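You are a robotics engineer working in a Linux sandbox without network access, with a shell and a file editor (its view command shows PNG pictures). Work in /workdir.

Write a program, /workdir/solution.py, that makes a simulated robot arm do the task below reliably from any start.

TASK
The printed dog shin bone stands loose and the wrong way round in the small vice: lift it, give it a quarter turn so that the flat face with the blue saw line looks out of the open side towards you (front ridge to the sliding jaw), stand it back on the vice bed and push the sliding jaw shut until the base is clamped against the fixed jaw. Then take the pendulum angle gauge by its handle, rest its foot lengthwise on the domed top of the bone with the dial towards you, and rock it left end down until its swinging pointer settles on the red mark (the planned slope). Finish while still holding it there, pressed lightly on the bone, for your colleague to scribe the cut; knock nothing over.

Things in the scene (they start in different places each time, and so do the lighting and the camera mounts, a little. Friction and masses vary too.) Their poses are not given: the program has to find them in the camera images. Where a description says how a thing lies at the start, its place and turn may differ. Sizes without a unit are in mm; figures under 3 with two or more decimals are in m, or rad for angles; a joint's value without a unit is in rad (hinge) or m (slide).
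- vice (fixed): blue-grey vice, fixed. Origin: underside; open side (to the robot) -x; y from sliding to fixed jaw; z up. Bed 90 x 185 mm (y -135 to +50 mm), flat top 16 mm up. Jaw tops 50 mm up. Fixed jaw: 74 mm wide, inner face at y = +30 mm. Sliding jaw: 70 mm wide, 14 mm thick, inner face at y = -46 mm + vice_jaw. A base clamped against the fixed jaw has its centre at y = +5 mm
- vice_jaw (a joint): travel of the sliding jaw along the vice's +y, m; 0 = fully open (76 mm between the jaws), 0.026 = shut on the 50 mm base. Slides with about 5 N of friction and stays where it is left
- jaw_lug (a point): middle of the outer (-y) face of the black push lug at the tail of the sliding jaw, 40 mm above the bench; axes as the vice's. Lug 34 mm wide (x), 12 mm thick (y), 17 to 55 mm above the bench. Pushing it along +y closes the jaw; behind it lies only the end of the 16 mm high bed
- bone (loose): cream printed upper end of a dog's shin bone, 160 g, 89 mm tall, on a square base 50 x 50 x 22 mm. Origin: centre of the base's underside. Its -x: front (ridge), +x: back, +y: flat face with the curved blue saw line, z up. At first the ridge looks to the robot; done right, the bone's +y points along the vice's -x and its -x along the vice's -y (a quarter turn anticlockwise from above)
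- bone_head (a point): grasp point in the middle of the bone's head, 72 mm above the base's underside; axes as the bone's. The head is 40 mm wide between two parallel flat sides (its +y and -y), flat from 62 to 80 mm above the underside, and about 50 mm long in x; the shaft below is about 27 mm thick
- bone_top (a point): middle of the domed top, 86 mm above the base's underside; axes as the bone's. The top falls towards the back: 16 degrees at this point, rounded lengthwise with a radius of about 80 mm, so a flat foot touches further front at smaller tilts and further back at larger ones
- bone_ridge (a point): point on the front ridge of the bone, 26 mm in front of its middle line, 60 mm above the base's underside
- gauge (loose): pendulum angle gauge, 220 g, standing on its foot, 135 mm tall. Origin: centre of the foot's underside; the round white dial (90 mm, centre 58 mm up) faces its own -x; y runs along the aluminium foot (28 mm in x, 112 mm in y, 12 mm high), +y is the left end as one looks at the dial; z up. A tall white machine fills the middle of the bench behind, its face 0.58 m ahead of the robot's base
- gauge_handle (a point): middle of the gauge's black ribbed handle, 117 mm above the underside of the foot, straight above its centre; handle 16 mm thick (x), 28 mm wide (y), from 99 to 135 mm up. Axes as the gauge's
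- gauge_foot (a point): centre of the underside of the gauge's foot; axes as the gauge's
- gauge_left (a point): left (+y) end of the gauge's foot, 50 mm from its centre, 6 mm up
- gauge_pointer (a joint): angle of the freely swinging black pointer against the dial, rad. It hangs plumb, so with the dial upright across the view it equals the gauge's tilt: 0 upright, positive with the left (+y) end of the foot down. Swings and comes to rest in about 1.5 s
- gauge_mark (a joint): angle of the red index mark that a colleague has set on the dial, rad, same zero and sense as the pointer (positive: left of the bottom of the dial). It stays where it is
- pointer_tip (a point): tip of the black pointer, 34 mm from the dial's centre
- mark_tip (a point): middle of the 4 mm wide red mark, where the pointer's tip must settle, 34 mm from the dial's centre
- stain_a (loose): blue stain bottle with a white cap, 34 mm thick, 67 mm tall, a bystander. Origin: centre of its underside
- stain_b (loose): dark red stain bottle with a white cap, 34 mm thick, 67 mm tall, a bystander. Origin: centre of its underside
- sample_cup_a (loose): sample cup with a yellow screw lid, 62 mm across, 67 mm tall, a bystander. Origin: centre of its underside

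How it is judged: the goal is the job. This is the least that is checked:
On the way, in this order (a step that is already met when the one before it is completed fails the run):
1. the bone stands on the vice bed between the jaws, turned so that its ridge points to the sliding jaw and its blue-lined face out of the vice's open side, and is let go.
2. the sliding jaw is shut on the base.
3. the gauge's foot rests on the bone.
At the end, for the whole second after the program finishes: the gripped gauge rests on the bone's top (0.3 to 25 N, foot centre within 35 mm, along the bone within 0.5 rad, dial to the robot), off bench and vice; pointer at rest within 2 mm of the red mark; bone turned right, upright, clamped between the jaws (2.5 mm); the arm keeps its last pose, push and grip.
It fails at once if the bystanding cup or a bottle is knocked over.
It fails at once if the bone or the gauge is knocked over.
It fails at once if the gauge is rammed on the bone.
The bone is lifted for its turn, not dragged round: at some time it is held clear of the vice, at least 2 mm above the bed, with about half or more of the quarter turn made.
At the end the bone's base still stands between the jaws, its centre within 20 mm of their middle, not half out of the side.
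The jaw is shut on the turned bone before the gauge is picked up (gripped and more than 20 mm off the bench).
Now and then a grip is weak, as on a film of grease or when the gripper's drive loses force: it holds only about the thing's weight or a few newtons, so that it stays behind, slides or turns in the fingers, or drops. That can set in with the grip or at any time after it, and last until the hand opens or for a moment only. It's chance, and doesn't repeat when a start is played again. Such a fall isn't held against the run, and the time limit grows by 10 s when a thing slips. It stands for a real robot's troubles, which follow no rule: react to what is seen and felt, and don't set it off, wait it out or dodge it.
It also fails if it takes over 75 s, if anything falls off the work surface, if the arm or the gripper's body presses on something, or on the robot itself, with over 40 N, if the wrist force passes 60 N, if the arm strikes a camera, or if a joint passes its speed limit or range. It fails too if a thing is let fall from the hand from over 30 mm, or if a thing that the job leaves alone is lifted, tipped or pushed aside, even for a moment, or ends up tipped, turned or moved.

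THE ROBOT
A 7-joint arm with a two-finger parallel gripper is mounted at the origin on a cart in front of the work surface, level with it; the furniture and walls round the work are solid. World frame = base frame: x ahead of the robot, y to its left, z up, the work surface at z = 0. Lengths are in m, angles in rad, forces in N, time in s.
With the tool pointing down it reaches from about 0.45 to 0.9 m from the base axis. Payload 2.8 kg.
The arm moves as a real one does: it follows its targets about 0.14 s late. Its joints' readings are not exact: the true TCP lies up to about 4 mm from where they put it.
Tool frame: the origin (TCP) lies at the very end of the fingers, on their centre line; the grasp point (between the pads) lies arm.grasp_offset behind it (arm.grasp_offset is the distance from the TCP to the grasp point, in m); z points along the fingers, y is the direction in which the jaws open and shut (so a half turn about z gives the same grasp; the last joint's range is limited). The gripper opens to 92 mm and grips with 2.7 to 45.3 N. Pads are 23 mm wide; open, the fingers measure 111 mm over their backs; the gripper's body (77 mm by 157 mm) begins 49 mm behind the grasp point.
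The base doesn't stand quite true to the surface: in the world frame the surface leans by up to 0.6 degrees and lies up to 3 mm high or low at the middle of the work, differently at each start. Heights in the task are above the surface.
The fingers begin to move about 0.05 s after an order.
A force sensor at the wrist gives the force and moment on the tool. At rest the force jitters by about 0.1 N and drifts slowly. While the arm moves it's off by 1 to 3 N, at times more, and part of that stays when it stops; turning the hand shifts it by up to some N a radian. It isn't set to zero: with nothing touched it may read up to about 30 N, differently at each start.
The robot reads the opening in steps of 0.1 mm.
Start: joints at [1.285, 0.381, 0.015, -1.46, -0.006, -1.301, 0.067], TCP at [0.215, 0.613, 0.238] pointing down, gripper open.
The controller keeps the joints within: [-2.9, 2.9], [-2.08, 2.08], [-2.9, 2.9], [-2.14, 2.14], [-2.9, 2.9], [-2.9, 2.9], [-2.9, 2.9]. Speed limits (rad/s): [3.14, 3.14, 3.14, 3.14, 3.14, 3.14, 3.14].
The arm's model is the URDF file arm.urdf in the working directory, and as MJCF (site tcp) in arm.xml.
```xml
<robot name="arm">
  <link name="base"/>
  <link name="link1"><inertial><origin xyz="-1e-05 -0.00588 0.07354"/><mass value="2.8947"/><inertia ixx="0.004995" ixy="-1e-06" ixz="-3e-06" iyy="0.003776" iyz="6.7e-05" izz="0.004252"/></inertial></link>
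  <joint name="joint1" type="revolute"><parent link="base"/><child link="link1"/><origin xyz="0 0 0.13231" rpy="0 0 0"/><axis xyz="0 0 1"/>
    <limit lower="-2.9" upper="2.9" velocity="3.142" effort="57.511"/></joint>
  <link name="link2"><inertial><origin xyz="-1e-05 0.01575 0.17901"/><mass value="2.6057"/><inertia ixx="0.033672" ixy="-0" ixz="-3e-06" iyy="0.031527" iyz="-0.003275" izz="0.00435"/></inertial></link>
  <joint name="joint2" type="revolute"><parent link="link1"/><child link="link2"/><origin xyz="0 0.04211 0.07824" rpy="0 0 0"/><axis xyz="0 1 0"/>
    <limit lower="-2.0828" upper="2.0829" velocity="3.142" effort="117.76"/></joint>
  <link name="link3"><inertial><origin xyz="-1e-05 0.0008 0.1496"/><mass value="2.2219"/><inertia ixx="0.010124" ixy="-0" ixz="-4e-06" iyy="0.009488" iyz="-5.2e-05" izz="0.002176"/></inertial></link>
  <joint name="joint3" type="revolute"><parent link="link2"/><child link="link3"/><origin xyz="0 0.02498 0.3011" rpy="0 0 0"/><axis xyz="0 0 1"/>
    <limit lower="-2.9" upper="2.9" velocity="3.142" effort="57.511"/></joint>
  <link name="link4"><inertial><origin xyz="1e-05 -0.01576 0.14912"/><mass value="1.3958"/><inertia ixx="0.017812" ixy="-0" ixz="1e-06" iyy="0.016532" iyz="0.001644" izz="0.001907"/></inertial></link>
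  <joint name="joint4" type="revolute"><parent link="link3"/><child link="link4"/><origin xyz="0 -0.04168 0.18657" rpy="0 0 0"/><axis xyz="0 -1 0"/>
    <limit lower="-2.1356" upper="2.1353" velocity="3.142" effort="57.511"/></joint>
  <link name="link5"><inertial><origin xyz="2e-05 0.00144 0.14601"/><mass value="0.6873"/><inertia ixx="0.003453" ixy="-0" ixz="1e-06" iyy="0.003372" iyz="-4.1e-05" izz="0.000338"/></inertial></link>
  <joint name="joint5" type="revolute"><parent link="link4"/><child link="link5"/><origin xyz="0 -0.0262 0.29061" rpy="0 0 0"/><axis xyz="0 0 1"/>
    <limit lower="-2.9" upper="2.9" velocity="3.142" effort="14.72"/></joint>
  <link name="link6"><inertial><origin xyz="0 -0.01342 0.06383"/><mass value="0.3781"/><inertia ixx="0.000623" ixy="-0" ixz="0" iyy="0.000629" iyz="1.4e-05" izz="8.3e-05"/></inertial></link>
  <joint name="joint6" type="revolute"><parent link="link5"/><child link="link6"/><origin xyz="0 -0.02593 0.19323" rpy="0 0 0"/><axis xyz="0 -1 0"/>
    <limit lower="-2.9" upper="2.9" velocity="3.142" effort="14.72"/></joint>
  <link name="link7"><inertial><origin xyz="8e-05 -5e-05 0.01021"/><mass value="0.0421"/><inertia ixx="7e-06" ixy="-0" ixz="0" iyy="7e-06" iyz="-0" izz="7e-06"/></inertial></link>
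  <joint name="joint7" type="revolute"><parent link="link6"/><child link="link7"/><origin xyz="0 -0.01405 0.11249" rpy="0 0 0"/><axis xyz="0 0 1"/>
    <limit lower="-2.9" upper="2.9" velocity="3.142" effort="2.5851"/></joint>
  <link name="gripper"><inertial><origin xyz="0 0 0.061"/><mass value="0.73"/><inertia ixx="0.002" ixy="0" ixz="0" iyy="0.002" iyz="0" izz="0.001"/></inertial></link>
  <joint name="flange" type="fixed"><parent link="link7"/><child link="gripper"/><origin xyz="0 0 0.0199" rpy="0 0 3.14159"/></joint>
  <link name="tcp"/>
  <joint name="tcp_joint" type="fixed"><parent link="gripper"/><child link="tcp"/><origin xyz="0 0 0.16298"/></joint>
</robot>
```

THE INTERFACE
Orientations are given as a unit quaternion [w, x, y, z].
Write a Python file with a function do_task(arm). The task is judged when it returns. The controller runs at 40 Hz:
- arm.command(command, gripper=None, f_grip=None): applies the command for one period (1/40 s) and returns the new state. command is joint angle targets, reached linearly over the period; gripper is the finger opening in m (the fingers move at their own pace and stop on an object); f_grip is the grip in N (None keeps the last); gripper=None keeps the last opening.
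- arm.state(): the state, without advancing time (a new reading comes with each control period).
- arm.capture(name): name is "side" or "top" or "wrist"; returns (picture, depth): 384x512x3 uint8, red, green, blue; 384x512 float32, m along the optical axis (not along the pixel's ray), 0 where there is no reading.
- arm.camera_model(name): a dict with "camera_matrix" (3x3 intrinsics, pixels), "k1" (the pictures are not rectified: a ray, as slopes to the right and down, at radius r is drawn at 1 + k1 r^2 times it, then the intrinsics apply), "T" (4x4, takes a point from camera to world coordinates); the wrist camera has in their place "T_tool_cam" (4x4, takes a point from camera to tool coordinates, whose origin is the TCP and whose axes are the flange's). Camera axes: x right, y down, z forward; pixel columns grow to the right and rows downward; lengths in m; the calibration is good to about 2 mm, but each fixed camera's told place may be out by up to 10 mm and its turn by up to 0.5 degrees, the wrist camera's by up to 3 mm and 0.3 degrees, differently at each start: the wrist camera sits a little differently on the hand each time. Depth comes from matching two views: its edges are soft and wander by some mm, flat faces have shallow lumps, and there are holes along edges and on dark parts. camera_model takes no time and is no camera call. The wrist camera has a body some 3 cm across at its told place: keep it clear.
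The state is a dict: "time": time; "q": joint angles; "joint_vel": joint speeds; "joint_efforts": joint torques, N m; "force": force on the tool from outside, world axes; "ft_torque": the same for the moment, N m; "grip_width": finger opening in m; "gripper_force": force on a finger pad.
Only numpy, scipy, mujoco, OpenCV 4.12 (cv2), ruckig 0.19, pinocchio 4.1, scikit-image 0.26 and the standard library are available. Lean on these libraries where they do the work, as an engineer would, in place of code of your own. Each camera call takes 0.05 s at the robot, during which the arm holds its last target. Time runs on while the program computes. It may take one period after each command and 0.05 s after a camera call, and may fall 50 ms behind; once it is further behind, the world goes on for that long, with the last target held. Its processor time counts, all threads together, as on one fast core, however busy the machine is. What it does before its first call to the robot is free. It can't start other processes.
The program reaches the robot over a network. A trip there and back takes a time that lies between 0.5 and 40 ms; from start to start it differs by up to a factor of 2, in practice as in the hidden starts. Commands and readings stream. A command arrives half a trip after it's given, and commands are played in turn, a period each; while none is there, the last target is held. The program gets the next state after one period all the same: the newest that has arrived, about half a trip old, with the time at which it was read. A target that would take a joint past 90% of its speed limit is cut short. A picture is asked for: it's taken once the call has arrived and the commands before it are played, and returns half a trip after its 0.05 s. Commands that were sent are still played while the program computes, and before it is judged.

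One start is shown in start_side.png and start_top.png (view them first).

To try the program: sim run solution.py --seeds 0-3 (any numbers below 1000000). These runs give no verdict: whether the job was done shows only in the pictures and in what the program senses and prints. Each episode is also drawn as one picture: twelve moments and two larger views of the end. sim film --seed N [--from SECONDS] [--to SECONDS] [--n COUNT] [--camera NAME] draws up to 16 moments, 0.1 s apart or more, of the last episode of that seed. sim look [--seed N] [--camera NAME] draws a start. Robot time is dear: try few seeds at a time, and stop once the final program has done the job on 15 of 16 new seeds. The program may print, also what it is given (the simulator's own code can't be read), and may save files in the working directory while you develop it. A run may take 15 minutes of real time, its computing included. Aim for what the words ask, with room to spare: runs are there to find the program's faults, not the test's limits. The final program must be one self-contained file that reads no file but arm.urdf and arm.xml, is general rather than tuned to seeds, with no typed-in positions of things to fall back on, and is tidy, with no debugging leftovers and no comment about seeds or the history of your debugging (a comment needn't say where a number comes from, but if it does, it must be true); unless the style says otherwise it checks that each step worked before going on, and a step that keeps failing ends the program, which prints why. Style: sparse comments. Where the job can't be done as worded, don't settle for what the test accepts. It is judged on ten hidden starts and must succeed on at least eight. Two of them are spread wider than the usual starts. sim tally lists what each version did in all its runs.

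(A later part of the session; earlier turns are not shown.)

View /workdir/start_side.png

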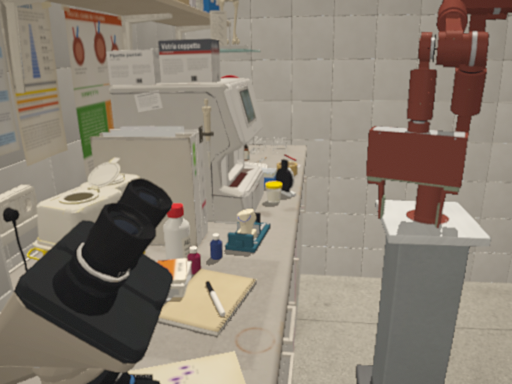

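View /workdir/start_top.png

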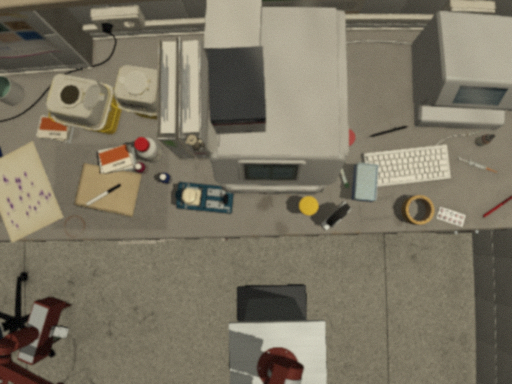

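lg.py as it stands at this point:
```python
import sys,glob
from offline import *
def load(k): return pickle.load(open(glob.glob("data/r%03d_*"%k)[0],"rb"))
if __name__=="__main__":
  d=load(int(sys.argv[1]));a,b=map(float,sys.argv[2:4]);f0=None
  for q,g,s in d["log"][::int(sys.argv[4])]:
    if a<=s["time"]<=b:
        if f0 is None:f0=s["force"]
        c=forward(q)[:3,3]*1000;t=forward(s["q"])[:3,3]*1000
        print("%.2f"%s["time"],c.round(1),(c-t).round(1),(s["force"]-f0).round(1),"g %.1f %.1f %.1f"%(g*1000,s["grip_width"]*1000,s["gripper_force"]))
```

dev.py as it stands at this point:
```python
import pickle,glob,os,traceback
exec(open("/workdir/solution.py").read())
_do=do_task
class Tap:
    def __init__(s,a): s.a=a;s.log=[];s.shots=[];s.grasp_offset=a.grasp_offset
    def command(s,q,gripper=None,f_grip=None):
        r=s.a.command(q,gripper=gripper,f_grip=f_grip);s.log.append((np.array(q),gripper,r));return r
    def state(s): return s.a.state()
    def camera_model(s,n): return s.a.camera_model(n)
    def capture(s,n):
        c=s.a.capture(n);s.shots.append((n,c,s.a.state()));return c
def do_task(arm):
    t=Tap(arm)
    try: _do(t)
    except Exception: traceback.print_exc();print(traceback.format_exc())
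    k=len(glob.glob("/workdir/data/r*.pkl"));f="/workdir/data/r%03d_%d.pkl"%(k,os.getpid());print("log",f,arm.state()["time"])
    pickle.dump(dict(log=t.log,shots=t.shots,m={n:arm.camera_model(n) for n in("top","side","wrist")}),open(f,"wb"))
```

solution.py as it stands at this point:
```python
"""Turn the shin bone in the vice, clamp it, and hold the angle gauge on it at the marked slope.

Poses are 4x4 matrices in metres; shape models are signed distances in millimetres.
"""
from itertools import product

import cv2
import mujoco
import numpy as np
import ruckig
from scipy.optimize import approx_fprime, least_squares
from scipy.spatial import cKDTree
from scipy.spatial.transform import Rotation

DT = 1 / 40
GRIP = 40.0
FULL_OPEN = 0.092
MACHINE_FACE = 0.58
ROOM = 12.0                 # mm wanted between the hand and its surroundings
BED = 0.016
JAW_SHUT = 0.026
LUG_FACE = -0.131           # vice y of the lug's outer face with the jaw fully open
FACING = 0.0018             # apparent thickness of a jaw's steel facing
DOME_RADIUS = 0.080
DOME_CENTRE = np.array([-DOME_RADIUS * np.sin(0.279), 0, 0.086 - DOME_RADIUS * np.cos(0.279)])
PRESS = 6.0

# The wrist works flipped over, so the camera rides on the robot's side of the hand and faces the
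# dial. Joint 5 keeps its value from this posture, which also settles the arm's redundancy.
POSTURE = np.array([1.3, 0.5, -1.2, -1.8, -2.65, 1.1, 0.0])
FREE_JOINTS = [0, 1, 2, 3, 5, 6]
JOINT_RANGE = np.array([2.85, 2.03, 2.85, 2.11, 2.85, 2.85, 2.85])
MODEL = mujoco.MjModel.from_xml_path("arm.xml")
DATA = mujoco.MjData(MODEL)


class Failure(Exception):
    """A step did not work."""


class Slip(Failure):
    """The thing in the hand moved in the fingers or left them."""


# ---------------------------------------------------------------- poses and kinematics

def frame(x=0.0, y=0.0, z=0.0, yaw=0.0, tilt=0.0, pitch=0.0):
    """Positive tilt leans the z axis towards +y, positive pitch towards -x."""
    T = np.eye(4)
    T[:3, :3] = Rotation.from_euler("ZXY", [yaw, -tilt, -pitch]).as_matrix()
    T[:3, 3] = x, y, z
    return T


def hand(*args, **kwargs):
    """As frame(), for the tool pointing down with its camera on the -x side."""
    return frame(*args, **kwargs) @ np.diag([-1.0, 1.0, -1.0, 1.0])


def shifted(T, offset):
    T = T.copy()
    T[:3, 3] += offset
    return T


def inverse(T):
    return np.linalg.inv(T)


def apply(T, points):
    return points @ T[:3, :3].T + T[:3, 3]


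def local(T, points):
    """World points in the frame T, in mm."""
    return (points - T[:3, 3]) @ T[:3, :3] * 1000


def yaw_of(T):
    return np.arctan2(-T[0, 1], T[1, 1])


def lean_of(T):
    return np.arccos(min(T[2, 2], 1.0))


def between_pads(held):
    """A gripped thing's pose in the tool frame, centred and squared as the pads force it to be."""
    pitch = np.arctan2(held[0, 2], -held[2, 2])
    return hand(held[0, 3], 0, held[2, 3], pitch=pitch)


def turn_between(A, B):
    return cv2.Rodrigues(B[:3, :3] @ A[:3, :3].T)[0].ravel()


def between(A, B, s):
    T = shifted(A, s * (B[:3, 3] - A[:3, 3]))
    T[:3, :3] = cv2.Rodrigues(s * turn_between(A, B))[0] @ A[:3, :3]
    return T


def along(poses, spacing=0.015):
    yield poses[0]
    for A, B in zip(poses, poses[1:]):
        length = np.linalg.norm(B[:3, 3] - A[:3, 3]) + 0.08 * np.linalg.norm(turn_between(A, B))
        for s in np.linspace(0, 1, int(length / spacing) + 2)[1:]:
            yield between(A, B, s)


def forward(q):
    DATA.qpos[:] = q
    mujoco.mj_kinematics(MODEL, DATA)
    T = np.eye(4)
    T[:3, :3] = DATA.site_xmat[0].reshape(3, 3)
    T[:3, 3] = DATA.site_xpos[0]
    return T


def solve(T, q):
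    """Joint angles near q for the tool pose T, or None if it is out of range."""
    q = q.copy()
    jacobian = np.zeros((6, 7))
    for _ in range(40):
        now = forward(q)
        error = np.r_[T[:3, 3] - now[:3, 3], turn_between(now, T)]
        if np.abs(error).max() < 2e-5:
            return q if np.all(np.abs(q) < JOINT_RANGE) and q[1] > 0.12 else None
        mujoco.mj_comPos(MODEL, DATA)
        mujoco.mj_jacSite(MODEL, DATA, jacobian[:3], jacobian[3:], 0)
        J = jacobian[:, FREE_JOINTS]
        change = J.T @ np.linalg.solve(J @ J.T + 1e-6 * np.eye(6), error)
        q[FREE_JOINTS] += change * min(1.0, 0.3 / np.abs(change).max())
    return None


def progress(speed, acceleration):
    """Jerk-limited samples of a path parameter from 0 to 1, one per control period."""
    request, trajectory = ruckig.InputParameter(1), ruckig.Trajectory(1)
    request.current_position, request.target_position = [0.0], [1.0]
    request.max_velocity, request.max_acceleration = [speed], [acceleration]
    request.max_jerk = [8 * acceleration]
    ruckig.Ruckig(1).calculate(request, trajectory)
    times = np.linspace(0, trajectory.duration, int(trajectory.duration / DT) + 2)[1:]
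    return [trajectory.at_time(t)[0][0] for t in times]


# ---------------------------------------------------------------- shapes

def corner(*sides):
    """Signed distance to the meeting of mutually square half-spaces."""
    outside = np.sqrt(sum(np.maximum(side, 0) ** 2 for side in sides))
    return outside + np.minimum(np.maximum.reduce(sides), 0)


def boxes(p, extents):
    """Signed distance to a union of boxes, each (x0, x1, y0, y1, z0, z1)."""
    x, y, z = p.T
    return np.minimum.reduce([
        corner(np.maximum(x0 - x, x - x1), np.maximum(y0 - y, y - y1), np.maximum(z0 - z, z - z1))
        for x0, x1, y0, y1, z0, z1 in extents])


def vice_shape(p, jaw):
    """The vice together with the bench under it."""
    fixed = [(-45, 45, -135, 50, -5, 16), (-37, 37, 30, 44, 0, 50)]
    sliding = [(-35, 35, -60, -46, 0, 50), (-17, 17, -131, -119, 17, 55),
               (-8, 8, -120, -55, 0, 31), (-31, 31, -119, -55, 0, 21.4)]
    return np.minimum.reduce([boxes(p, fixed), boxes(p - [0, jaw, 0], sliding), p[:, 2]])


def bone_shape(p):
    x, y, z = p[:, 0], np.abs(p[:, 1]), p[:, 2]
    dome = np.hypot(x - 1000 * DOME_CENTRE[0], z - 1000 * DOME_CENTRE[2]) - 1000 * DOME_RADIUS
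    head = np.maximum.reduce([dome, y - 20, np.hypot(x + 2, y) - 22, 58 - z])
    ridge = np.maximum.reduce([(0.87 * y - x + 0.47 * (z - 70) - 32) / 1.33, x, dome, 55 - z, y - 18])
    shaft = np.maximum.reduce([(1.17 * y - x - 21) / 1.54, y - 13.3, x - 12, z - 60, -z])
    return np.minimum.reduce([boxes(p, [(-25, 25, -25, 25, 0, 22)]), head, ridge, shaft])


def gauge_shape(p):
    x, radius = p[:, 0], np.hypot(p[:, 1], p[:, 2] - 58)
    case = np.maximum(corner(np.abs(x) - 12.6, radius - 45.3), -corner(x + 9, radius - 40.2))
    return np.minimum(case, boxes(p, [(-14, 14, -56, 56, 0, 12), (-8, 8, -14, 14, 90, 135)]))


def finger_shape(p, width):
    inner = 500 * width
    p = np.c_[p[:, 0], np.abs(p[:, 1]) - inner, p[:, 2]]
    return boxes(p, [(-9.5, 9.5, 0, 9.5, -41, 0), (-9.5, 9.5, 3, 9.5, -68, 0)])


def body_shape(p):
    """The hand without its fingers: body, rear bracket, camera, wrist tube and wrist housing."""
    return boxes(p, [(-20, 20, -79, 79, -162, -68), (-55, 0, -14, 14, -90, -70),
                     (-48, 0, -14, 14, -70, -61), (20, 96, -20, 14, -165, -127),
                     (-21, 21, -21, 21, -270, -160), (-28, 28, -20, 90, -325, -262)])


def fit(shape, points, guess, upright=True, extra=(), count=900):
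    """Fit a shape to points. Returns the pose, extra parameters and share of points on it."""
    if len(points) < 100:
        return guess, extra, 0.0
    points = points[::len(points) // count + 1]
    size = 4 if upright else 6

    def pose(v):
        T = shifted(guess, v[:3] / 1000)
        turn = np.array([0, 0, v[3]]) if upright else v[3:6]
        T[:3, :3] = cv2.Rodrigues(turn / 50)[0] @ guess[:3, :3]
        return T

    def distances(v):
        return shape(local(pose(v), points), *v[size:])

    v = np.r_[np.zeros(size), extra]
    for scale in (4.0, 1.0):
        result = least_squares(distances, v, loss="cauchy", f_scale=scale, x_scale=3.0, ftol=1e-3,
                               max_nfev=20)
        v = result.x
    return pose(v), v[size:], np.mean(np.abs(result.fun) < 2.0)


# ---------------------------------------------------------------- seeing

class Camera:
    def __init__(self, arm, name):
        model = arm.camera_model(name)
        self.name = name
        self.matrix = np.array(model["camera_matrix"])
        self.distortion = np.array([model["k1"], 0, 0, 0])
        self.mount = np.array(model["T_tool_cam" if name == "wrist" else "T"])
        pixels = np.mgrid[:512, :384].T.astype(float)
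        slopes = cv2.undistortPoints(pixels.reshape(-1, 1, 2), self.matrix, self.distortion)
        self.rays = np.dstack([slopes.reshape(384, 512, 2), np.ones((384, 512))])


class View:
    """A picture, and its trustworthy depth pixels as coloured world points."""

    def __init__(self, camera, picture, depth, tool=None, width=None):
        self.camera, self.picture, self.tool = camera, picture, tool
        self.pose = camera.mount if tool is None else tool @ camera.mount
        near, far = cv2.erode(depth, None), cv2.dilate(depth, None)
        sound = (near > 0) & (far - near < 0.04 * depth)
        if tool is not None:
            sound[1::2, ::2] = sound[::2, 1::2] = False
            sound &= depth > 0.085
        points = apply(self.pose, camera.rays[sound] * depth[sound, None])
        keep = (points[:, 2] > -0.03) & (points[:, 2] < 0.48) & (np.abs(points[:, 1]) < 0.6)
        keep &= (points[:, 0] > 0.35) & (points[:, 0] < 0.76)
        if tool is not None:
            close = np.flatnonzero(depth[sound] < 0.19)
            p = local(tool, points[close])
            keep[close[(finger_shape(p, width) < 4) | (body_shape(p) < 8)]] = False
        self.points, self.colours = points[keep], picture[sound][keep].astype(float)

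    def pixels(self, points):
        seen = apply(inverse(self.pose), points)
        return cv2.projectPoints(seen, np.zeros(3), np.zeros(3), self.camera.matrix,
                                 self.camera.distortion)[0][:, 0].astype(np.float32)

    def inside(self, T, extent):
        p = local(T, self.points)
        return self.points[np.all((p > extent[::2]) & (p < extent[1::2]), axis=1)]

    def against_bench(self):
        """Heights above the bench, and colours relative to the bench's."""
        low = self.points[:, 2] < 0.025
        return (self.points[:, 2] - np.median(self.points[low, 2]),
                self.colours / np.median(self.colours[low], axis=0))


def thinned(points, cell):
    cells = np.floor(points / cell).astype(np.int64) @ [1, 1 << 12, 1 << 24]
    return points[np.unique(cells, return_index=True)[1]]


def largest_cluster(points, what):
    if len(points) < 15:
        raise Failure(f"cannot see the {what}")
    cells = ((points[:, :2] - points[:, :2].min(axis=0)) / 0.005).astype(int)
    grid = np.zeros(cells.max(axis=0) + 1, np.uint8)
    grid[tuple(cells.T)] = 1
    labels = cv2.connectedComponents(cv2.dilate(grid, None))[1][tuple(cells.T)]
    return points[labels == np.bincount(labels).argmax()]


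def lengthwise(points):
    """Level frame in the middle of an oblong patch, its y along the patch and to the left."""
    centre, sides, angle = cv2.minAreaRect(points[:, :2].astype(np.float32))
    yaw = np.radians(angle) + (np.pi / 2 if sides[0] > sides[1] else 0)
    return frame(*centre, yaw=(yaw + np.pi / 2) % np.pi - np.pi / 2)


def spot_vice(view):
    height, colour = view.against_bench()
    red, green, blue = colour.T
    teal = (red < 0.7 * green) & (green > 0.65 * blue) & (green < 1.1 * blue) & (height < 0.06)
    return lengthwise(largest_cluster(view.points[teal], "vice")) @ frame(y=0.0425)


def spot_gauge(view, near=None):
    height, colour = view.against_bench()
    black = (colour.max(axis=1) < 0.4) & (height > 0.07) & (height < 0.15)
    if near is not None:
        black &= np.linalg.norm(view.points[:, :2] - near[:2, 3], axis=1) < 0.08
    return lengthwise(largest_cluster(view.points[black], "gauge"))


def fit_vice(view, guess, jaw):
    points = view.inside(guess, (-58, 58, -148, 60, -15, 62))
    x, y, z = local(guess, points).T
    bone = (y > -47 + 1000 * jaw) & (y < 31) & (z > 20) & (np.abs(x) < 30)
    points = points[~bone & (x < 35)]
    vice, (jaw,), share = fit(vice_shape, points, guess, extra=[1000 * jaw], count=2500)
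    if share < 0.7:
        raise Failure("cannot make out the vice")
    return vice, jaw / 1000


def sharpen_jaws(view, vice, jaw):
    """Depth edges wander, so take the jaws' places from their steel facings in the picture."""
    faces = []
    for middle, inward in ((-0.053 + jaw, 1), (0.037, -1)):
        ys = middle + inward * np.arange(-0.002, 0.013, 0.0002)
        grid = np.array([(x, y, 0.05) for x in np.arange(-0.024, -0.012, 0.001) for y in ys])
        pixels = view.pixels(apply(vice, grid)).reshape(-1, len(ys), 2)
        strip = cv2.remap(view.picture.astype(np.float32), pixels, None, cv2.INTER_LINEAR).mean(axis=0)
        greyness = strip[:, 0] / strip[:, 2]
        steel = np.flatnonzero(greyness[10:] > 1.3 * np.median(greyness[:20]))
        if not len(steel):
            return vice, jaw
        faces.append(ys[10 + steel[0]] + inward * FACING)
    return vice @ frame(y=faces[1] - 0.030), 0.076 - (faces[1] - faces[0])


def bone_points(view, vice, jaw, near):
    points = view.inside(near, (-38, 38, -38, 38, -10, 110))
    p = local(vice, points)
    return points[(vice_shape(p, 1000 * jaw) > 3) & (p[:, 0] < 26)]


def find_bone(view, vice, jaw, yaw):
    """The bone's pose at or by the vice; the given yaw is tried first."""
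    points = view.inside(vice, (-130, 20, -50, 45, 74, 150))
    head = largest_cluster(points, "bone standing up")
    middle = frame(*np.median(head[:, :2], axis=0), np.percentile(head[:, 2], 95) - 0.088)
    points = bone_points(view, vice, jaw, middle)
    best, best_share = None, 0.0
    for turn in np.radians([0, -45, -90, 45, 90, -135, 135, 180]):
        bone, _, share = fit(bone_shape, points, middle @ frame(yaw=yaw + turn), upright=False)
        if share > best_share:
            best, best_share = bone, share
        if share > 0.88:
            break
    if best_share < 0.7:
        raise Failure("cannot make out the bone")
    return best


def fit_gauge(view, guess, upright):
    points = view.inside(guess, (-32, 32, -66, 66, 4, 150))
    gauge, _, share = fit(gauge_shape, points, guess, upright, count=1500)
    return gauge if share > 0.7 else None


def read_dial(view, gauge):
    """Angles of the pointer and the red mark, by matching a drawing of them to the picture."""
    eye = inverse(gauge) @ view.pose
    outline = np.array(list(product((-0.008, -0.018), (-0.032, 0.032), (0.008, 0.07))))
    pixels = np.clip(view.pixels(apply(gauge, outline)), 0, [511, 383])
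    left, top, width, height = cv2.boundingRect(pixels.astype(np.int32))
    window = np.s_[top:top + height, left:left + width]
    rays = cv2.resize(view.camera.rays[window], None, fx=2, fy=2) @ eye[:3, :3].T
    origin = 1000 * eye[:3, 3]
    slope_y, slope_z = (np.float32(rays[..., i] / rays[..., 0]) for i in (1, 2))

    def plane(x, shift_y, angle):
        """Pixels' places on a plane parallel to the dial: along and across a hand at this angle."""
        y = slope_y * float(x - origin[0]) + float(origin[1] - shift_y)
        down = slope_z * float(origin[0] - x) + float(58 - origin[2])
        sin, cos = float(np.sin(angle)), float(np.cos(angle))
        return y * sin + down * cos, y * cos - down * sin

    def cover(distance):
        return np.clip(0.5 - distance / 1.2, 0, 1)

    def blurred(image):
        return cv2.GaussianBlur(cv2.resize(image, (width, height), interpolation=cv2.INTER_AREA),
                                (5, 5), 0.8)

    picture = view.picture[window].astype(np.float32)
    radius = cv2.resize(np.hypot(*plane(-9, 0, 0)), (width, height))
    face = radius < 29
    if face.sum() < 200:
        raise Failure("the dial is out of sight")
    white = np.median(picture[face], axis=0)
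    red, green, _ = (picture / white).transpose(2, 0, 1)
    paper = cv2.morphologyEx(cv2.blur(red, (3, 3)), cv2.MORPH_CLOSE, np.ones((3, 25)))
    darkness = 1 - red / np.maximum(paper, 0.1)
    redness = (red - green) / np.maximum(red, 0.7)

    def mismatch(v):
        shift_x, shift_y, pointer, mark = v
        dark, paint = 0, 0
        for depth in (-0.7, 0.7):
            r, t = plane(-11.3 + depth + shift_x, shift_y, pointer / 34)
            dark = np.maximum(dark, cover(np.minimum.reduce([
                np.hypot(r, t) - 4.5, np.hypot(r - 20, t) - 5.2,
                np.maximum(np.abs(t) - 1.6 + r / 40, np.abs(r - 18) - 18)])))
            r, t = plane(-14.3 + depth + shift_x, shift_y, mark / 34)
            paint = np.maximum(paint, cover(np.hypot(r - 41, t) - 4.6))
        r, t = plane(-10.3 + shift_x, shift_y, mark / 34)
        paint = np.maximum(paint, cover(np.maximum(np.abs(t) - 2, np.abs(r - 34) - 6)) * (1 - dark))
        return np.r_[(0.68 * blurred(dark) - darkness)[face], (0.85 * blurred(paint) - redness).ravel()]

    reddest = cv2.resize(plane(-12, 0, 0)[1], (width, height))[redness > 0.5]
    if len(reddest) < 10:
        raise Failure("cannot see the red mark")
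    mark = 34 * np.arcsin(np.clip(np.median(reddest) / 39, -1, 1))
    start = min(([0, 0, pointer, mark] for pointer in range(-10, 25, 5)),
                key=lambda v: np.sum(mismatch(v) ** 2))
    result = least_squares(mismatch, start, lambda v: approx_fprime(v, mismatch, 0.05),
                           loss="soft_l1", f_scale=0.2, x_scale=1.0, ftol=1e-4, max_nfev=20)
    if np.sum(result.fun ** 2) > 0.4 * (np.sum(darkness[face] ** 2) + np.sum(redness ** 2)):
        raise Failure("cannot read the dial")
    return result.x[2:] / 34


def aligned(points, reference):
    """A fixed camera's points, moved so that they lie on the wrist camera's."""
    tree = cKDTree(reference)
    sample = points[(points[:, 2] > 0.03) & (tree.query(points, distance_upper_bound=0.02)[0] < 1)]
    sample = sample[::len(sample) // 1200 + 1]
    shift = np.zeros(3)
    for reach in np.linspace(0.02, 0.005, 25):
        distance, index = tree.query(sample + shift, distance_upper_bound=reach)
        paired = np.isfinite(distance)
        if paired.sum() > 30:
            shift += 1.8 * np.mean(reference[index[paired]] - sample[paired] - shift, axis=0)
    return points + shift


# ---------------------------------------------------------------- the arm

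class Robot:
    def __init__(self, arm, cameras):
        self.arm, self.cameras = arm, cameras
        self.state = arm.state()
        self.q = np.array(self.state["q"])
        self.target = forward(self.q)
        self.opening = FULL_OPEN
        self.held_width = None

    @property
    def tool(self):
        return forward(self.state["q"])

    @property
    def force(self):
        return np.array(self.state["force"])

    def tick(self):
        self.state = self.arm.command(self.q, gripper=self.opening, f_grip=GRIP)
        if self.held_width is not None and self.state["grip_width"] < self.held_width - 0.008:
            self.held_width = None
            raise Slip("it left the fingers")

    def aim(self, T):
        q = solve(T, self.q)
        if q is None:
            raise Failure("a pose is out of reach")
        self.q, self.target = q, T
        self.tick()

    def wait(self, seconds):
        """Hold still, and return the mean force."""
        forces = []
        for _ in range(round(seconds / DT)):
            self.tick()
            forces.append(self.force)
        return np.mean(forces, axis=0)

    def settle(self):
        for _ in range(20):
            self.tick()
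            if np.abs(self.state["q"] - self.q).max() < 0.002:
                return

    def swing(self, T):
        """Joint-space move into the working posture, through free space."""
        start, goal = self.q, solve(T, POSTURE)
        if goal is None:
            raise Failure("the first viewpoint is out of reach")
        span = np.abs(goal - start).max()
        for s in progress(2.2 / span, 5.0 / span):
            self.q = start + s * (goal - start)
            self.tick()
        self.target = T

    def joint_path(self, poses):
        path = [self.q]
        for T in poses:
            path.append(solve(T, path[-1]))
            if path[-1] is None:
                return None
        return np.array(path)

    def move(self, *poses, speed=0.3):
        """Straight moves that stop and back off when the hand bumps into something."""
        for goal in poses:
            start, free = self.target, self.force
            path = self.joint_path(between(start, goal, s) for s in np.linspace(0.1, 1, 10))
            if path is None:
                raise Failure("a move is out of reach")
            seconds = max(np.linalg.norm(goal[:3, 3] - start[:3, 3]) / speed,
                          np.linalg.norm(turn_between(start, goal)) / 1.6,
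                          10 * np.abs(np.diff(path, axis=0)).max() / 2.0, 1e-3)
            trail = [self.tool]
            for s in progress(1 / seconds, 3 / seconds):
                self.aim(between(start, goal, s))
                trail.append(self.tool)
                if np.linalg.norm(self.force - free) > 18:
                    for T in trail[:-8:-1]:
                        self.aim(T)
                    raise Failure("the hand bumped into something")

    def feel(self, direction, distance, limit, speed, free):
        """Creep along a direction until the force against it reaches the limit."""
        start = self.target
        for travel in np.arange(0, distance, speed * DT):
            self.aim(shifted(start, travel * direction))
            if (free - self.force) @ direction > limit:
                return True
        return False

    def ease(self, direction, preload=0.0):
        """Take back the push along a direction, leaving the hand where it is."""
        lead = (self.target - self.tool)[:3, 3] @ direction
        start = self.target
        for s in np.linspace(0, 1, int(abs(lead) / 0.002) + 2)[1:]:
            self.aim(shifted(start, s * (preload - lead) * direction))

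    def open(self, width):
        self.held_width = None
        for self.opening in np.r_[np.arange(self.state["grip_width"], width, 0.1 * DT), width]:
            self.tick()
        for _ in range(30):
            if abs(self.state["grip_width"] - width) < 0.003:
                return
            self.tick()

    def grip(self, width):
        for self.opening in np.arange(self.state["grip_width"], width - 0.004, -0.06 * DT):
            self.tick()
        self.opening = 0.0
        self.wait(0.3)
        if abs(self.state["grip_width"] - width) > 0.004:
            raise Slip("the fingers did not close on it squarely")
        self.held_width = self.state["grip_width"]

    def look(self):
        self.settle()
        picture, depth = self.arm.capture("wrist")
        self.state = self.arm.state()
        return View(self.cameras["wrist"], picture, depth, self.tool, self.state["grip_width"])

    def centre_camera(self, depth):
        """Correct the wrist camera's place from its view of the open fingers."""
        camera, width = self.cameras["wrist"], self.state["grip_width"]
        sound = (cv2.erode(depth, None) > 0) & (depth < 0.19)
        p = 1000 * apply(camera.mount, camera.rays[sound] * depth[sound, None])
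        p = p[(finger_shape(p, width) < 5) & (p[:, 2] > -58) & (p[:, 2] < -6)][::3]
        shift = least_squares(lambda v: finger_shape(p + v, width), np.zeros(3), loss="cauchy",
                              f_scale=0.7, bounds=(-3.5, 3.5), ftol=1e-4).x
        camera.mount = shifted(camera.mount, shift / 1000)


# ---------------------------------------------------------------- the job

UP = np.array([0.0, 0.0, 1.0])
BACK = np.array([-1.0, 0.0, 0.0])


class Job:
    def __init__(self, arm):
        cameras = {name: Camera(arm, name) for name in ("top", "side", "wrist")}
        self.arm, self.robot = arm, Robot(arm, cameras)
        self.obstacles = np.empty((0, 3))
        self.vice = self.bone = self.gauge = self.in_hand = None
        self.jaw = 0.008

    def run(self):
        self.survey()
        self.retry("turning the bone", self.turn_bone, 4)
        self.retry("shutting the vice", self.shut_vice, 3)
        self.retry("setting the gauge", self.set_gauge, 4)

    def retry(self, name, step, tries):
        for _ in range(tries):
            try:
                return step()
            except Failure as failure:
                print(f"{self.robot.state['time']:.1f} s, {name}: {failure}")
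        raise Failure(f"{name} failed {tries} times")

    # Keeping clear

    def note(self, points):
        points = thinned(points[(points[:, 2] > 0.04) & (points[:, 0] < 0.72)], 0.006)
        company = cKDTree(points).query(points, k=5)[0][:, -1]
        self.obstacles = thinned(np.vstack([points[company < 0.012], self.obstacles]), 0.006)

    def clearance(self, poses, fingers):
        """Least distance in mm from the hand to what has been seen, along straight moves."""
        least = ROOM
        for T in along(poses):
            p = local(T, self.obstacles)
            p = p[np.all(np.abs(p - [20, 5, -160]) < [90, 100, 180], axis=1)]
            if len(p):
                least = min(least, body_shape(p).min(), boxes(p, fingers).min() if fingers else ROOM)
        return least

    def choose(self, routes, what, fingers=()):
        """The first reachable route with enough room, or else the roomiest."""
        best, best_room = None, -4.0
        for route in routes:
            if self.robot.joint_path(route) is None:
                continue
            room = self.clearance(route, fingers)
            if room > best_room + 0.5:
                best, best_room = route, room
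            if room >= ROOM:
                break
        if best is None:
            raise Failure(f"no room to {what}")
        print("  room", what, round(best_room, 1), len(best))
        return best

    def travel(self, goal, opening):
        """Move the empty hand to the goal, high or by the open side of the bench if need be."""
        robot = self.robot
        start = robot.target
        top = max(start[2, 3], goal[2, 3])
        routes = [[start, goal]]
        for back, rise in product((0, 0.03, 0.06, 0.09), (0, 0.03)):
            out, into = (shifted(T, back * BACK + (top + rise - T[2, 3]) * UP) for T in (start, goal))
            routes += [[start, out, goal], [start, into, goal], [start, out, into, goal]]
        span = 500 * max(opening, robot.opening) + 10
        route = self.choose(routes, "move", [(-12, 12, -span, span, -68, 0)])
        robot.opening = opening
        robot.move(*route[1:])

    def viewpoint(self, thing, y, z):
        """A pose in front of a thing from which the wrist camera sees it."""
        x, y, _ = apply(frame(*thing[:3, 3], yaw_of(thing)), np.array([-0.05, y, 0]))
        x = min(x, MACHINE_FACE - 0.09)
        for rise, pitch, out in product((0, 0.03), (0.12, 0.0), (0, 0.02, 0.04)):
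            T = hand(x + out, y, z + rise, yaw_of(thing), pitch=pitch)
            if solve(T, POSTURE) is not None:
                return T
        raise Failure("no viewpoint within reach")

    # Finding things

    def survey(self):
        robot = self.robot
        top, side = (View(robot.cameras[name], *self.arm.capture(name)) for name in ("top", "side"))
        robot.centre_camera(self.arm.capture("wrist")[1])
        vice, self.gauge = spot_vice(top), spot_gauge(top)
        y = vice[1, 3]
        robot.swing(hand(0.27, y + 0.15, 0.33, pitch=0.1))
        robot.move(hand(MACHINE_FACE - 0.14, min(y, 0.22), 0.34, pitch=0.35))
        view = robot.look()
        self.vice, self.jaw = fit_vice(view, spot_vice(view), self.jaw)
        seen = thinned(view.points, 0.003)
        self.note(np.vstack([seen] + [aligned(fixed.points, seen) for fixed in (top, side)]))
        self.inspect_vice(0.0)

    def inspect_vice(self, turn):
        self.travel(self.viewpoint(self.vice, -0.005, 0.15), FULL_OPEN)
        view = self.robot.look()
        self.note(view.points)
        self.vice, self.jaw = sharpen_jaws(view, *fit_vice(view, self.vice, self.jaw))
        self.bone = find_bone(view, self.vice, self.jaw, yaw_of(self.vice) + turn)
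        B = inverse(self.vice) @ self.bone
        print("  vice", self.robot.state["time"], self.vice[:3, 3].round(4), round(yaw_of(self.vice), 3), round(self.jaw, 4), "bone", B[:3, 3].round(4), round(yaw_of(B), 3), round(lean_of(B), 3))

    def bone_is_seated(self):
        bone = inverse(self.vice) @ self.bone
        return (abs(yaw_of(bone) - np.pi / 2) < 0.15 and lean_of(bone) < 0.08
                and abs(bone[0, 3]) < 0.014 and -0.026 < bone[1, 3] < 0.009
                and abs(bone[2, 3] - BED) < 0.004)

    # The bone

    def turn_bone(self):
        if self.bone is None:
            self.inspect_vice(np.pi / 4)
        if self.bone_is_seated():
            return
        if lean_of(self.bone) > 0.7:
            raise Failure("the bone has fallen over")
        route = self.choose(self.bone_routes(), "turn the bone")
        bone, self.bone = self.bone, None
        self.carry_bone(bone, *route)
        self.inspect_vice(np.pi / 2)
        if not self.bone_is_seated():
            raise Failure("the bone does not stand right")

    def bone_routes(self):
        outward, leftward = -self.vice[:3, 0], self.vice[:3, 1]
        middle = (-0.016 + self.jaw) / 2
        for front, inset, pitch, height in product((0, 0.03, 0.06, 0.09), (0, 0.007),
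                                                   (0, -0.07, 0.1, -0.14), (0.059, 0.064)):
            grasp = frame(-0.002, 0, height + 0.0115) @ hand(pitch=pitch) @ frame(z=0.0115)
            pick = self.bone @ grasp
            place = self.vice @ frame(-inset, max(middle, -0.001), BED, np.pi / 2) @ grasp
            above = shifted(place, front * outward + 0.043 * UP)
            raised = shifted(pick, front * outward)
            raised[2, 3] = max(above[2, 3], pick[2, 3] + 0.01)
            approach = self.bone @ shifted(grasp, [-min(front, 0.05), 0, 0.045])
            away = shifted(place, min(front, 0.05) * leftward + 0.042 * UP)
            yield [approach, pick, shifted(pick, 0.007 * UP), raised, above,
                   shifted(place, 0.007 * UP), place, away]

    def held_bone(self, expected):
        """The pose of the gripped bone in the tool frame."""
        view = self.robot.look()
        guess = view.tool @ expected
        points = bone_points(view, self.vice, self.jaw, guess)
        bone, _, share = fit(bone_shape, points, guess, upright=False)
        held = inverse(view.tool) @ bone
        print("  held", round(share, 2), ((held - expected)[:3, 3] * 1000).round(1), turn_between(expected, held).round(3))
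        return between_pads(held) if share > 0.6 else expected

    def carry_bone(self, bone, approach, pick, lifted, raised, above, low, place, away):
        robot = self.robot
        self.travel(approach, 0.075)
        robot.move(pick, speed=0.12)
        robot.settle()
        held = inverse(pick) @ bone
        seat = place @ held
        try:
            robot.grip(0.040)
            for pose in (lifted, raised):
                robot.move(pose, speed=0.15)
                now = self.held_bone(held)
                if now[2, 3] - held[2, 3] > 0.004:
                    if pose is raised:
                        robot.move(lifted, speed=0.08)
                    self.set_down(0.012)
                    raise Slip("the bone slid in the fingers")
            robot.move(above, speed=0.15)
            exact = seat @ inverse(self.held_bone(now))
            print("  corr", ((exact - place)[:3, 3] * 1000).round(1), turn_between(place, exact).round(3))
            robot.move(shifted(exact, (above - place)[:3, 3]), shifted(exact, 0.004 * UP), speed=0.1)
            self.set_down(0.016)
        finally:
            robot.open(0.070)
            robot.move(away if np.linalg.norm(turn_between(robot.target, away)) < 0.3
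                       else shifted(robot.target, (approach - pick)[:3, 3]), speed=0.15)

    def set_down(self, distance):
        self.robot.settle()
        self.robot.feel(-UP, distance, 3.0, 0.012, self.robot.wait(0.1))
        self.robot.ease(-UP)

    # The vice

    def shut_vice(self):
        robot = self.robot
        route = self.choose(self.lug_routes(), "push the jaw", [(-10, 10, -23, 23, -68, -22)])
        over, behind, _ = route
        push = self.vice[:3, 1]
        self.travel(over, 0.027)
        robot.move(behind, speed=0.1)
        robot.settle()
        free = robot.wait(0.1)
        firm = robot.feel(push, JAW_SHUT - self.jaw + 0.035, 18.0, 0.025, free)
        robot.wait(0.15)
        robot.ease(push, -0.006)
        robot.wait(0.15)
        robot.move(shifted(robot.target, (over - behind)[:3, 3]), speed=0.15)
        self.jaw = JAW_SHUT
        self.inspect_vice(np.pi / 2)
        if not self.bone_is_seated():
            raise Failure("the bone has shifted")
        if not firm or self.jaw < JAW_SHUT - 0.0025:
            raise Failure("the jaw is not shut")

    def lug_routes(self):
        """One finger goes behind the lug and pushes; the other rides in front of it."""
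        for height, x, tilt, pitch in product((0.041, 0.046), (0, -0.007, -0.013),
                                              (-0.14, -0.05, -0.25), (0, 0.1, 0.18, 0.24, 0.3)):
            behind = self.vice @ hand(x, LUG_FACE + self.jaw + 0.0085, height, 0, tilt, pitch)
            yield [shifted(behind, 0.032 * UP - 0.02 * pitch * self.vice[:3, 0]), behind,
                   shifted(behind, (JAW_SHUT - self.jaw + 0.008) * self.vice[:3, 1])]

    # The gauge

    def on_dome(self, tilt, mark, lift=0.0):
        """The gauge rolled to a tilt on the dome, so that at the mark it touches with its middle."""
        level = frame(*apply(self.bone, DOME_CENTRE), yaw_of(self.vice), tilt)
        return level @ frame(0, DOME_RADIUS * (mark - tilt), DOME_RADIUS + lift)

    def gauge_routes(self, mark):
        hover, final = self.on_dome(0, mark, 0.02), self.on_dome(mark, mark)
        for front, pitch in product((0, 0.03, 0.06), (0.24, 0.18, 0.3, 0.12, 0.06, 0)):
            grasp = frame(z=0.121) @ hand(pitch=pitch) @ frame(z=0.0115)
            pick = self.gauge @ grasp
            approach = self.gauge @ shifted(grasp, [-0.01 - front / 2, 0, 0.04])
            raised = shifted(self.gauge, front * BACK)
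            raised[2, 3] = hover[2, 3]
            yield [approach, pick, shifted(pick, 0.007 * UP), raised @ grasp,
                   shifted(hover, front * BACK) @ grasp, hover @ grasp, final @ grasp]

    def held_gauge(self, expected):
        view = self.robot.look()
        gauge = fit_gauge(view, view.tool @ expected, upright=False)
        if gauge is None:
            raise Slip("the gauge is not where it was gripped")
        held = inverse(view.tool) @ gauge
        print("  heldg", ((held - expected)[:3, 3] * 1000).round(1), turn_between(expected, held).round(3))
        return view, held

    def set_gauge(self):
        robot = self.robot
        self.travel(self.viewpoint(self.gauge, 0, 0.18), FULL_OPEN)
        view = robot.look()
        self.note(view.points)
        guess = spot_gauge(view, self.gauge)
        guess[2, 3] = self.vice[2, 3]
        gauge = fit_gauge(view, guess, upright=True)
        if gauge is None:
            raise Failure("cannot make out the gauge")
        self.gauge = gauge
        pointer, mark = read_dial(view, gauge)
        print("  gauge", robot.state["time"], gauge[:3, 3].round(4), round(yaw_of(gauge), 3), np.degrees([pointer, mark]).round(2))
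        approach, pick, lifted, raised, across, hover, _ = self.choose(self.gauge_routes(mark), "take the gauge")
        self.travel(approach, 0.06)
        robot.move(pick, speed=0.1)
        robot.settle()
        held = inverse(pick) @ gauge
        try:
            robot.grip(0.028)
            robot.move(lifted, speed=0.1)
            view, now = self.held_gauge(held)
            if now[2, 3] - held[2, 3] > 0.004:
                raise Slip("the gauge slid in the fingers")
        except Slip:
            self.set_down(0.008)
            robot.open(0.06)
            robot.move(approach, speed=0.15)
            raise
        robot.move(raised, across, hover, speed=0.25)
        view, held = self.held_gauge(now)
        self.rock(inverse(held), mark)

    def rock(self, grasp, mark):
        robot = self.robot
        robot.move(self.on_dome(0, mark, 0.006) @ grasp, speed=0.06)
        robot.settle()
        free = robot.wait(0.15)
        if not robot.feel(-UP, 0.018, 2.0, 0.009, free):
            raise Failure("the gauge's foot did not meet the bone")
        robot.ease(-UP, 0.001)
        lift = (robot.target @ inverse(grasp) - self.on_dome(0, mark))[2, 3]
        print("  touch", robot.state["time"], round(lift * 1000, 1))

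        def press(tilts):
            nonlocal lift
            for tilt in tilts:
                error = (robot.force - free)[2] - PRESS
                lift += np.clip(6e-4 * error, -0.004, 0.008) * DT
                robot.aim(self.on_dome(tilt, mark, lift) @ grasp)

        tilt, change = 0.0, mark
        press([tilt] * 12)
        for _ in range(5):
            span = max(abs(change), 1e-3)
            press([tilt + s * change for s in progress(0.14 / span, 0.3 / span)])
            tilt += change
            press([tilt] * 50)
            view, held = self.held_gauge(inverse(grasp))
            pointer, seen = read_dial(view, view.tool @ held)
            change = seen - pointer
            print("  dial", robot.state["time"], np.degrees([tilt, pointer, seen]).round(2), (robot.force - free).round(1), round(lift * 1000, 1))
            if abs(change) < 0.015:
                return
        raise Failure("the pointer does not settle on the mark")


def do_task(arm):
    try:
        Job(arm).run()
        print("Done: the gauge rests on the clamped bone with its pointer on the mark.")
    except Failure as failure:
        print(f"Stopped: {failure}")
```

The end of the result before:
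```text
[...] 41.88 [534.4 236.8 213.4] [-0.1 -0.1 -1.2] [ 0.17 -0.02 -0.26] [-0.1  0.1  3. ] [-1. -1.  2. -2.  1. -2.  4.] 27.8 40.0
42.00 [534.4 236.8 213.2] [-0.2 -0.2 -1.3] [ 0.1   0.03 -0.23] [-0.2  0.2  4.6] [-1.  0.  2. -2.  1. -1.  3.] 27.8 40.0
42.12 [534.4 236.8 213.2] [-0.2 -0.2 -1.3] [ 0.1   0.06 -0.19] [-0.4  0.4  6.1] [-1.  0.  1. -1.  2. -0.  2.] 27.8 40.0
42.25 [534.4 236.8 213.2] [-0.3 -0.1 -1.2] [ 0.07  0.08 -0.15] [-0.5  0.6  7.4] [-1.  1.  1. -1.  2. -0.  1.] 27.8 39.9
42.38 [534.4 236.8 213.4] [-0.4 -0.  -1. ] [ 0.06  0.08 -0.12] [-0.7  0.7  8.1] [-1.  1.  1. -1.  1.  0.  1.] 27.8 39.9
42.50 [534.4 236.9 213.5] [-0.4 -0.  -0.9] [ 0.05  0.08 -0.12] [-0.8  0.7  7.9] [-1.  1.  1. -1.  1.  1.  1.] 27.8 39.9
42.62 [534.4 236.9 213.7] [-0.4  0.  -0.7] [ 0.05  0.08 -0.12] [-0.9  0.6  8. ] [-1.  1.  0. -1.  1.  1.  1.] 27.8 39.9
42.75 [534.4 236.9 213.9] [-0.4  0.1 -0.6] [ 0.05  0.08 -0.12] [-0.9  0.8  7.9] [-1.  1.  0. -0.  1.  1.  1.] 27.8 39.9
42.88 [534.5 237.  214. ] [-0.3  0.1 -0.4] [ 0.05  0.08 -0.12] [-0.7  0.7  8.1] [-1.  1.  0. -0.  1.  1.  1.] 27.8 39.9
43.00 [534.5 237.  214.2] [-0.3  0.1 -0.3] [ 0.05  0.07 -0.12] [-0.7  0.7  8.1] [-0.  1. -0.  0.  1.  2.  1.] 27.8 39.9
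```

```bash
cd /workdir; cat > v15.py <<'E'
from lg import *
d=load(2);cams={n:Camera(A(d["m"]),n) for n in d["m"]}
W=[(c,s) for n,c,s in d["shots"] if n=="wrist"]
R=Robot.__new__(Robot);R.cameras=cams;R.state=W[0][1];R.centre_camera(W[0][0][1])
V=[View(cams["wrist"],*c,forward(s["q"]),s["grip_width"]) for c,s in W]
held=inverse(frame(z=.121)@hand(pitch=.24)@frame(z=.0115));out=[]
keep={}
def ls(f,*a,**k):
    r=least_squares(f,*a,**k);keep["r"]=r;return r
S.least_squares=ls
for i in range(len(V)-5,len(V)):
    G=fit_gauge(V[i],V[i].tool@held,False);h=inverse(V[i].tool)@G
    for GG in (G,V[i].tool@between_pads(h),V[i].tool@held):
        a=np.degrees(read_dial(V[i],GG));print(i,a,a[1]-a[0],keep["r"].x[:2],"%.2f"%keep["r"].cost,"tool tilt %.2f"%np.degrees(np.arcsin(-V[i].tool[2,1])))
    y,z=np.meshgrid(np.arange(25,-20,-.125),np.arange(70,5,-.125));uv=V[i].pixels(apply(V[i].tool@held,np.c_[np.full(y.size,-11),y.ravel(),z.ravel()]/1000)).reshape(*y.shape,2)
    o=cv2.convertScaleAbs(cv2.remap(np.ascontiguousarray(V[i].picture[...,::-1]),uv,None,cv2.INTER_CUBIC),alpha=1.6);o[16::80,::4]=(0,255,0);o[::4,40::80]=(0,255,0);out.append(o)
cv2.imwrite("m.png",np.hstack(out))
E
python v15.py
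```

View /workdir/m.png

```text
9 [ 0.626 13.526] 12.89968001968683 [-0.041 -0.11 ] 1.27 tool tilt -0.06
9 [ 0.513 13.417] 12.903409862779903 [-0.048  0.111] 1.28 tool tilt -0.06
9 [ 0.482 13.412] 12.929870260629489 [-0.635  0.122] 1.27 tool tilt -0.06
10 [-0.157 13.514] 13.671042619992361 [-0.023 -0.124] 2.06 tool tilt -0.09
10 [-0.289 13.382] 13.671155499330851 [-0.024 -0.006] 2.06 tool tilt -0.09
10 [-0.324 13.373] 13.69673057655723 [-0.722  0.002] 1.72 tool tilt -0.09
11 [11.939 13.076] 1.136847247757741 [-0.132 -0.111] 2.41 tool tilt 13.38
11 [12.157 13.294] 1.1368737076268225 [-0.133  0.213] 2.38 tool tilt 13.38
11 [12.11  13.259] 1.1487971274891322 [-0.946  0.238] 2.23 tool tilt 13.38
12 [14.281 13.283] -0.9980432797898136 [-0.106 -0.124] 2.41 tool tilt 14.63
12 [14.491 13.475] -1.0157795549238493 [-0.114  0.1  ] 2.40 tool tilt 14.63
12 [14.481 13.473] -1.0080699484339224 [-0.572  0.11 ] 2.08 tool tilt 14.63
13 [12.885 13.438] 0.552859833714205 [-0.087 -0.269] 2.60 tool tilt 13.59
13 [12.696 13.254] 0.557742314438272 [-0.091  0.061] 2.58 tool tilt 13.59
13 [12.622 13.22 ] 0.5979901190798369 [-0.806  0.086] 2.41 tool tilt 13.59
```

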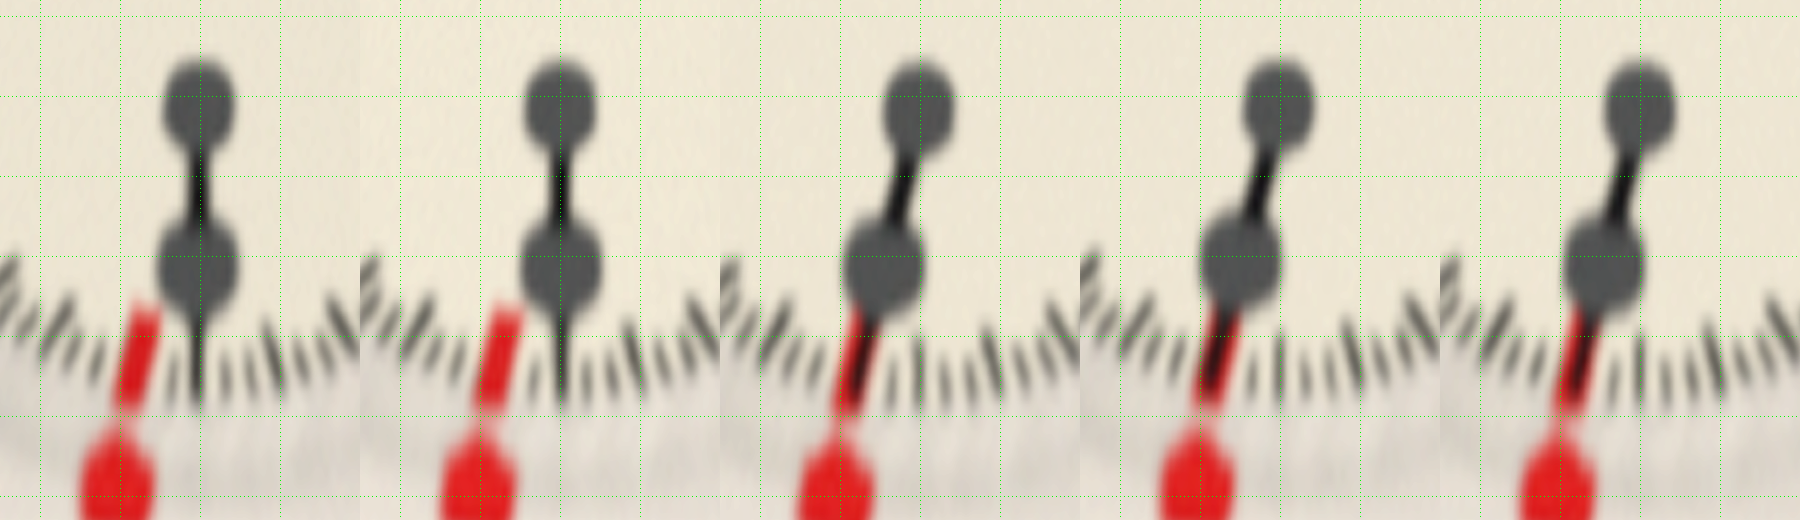

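```bash
cd /workdir; python - <<'E'
s=open("solution.py").read()
def rep(a,b):
    global s
    assert s.count(a)==1,a
    s=s.replace(a,b)
rep("np.clip(6e-4 * error, -0.004, 0.008)","np.clip(2.5e-4 * error * (1 + abs(error) / 4), -0.004, 0.008)")
a=s.index("            press([tilt] * 50)");b=s.index('        raise Failure("the pointer does not')
s=s[:a]+'''            press([tilt] * 36)
            robot.wait(0.4)
            errors = []
            for _ in range(2):
                view, held = self.held_gauge(inverse(grasp))
                pointer, seen = read_dial(view, view.tool @ held)
                errors.append(seen - pointer)
                push = (robot.wait(0.1) - free)[2]
                print("  dial", robot.state["time"], np.degrees([tilt, pointer, seen]).round(2), round(push, 1), round(lift * 1000, 1))
            if max(np.abs(errors)) < 0.02 and np.ptp(errors) < 0.01 and 3.5 < push < 11:
                return
            change = 0.7 * np.mean(errors)
'''+s[b:]
open("solution.py","w").write(s)
E
sim run dev.py --seeds 2,9,38 2>&1 || true
```

```text
seed 2: ran (47.99 s, 2.56 s of it while the program computed)
  peaks (forces smoothed over 0.04 s; joint_speed as a share of its limit): {'wrist_N': 24.87, 'joint_speed': 0.81}
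  printed:
      room move 12.0 2
      vice 5.0667 [0.5525 0.1758 0.0018] -0.188 0.0081 bone [ 0.0021 -0.0039  0.0157] -0.029 0.008
      room turn the bone 2.1 8
      room move 12.0 2
      held 0.97 [-0.7  1.2 -0.1] [-0.012  0.    -0.   ]
      held 0.96 [-0.8  1.7 -0.1] [-0.018 -0.    -0.007]
      held 0.97 [ 0.1  1.  -0. ] [-0.012  0.002 -0.004]
      corr [-0.1 -0.7 -0.1] [ 0.002 -0.     0.   ]
      room move 12.0 3
      vice 18.7 [0.5525 0.1755 0.0019] -0.189 0.0081 bone [-0.0044 -0.0003  0.0156] 1.574 0.021
      room push the jaw 11.8 3
      room move 12.0 3
      room move 10.5 3
      vice 26.5833 [0.5525 0.1755 0.002 ] -0.189 0.0266 bone [-0.0047  0.007   0.0157] 1.567 0.033
      room move 12.0 2
      gauge 29.0 [ 0.4965 -0.294  -0.0011] -0.022 [ 0.82 15.19]
      room take the gauge 12.0 7
      room move 12.0 2
      heldg [ 0.3  1.3 -0. ] [-0.01   0.003  0.003]
      heldg [-0.   0.1  0. ] [-0.001  0.     0.   ]
      touch 38.65 -0.4
      heldg [ 0.1 -0.1 -0.1] [ 0.003  0.001 -0.001]
      dial 43.0 [15.19 15.92 14.46] 7.7 -1.0
      heldg [ 0.2  0.2 -0.1] [-0.002  0.     0.001]
      dial 43.2583 [15.19 15.62 14.16] 7.7 -1.0
      heldg [ 0.1 -0.4 -0.1] [ 0.004  0.001 -0.002]
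      dial 45.95 [14.16 14.74 14.35] 7.6 0.3
      heldg [ 0.  -0.2 -0.1] [ 0.004  0.    -0.   ]
      dial 46.675 [14.16 14.72 14.35] 7.5 0.3
    Done: the gauge rests on the clamped bone with its pointer on the mark.
    log /workdir/data/r005_2470.pkl 46.675
seed 9: ran (5.05 s, 0.1 s of it while the program computed)
  peaks (forces smoothed over 0.04 s; joint_speed as a share of its limit): {'wrist_N': 2.1, 'joint_speed': 0.81}
  printed:
    Stopped: cannot make out the vice
    log /workdir/data/r003_2471.pkl 3.6917
seed 38: ran (42.6 s, 1.92 s of it while the program computed)
  peaks (forces smoothed over 0.04 s; joint_speed as a share of its limit): {'wrist_N': 25.68, 'joint_speed': 0.8}
  printed:
      room move 12.0 2
      vice 5.15 [0.559  0.2265 0.0009] -0.136 0.0137 bone [-0.      0.0001  0.0152] 0.012 0.023
      room turn the bone 12.0 8
      room move 12.0 2
      held 0.99 [-0.5  1.2 -0.3] [-0.01   0.003 -0.014]
      held 0.97 [-0.4  1.1 -0.3] [-0.012  0.006 -0.015]
      held 0.97 [-0.2  1.2  0. ] [-0.011 -0.001 -0.023]
      corr [-0.1 -0.8 -0.3] [ 0.005 -0.001 -0.   ]
      room move 12.0 2
      vice 17.375 [0.5592 0.2259 0.001 ] -0.138 0.0136 bone [ 0.0027 -0.0013  0.0154] 1.566 0.013
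      room push the jaw 11.8 3
      room move 6.9 2
      room move 10.1 3
      vice 24.825 [0.5593 0.2261 0.0011] -0.135 0.0275 bone [0.0024 0.0064 0.0152] 1.569 0.012
      room move 12.0 2
      gauge 27.4417 [ 0.4852 -0.3308  0.0043] 0.045 [-0.8   9.75]
      room take the gauge 12.0 7
      room move 12.0 2
      heldg [-0.  -0.4 -0.1] [ 0.006 -0.003 -0.003]
      heldg [ 0.1  0.3 -0. ] [-0.006  0.001  0.002]
      touch 37.3667 -0.8
      heldg [-0.1 -0.1  0. ] [ 0.002 -0.001 -0.001]
      dial 41.0333 [9.75 9.37 9.63] 1.8 -0.7
      heldg [ 0.1 -0.2 -0. ] [ 0.003  0.001 -0.001]
      dial 41.2833 [9.75 9.35 9.69] 3.8 -0.7
    Done: the gauge rests on the clamped bone with its pointer on the mark.
    log /workdir/data/r004_2475.pkl 41.2833
seed 2 drawn, picture: /workdir/pics/film_10_2.png
seed 9 drawn, picture: /workdir/pics/film_10_9.png
seed 38 drawn, picture: /workdir/pics/film_10_38.png
3 run
```

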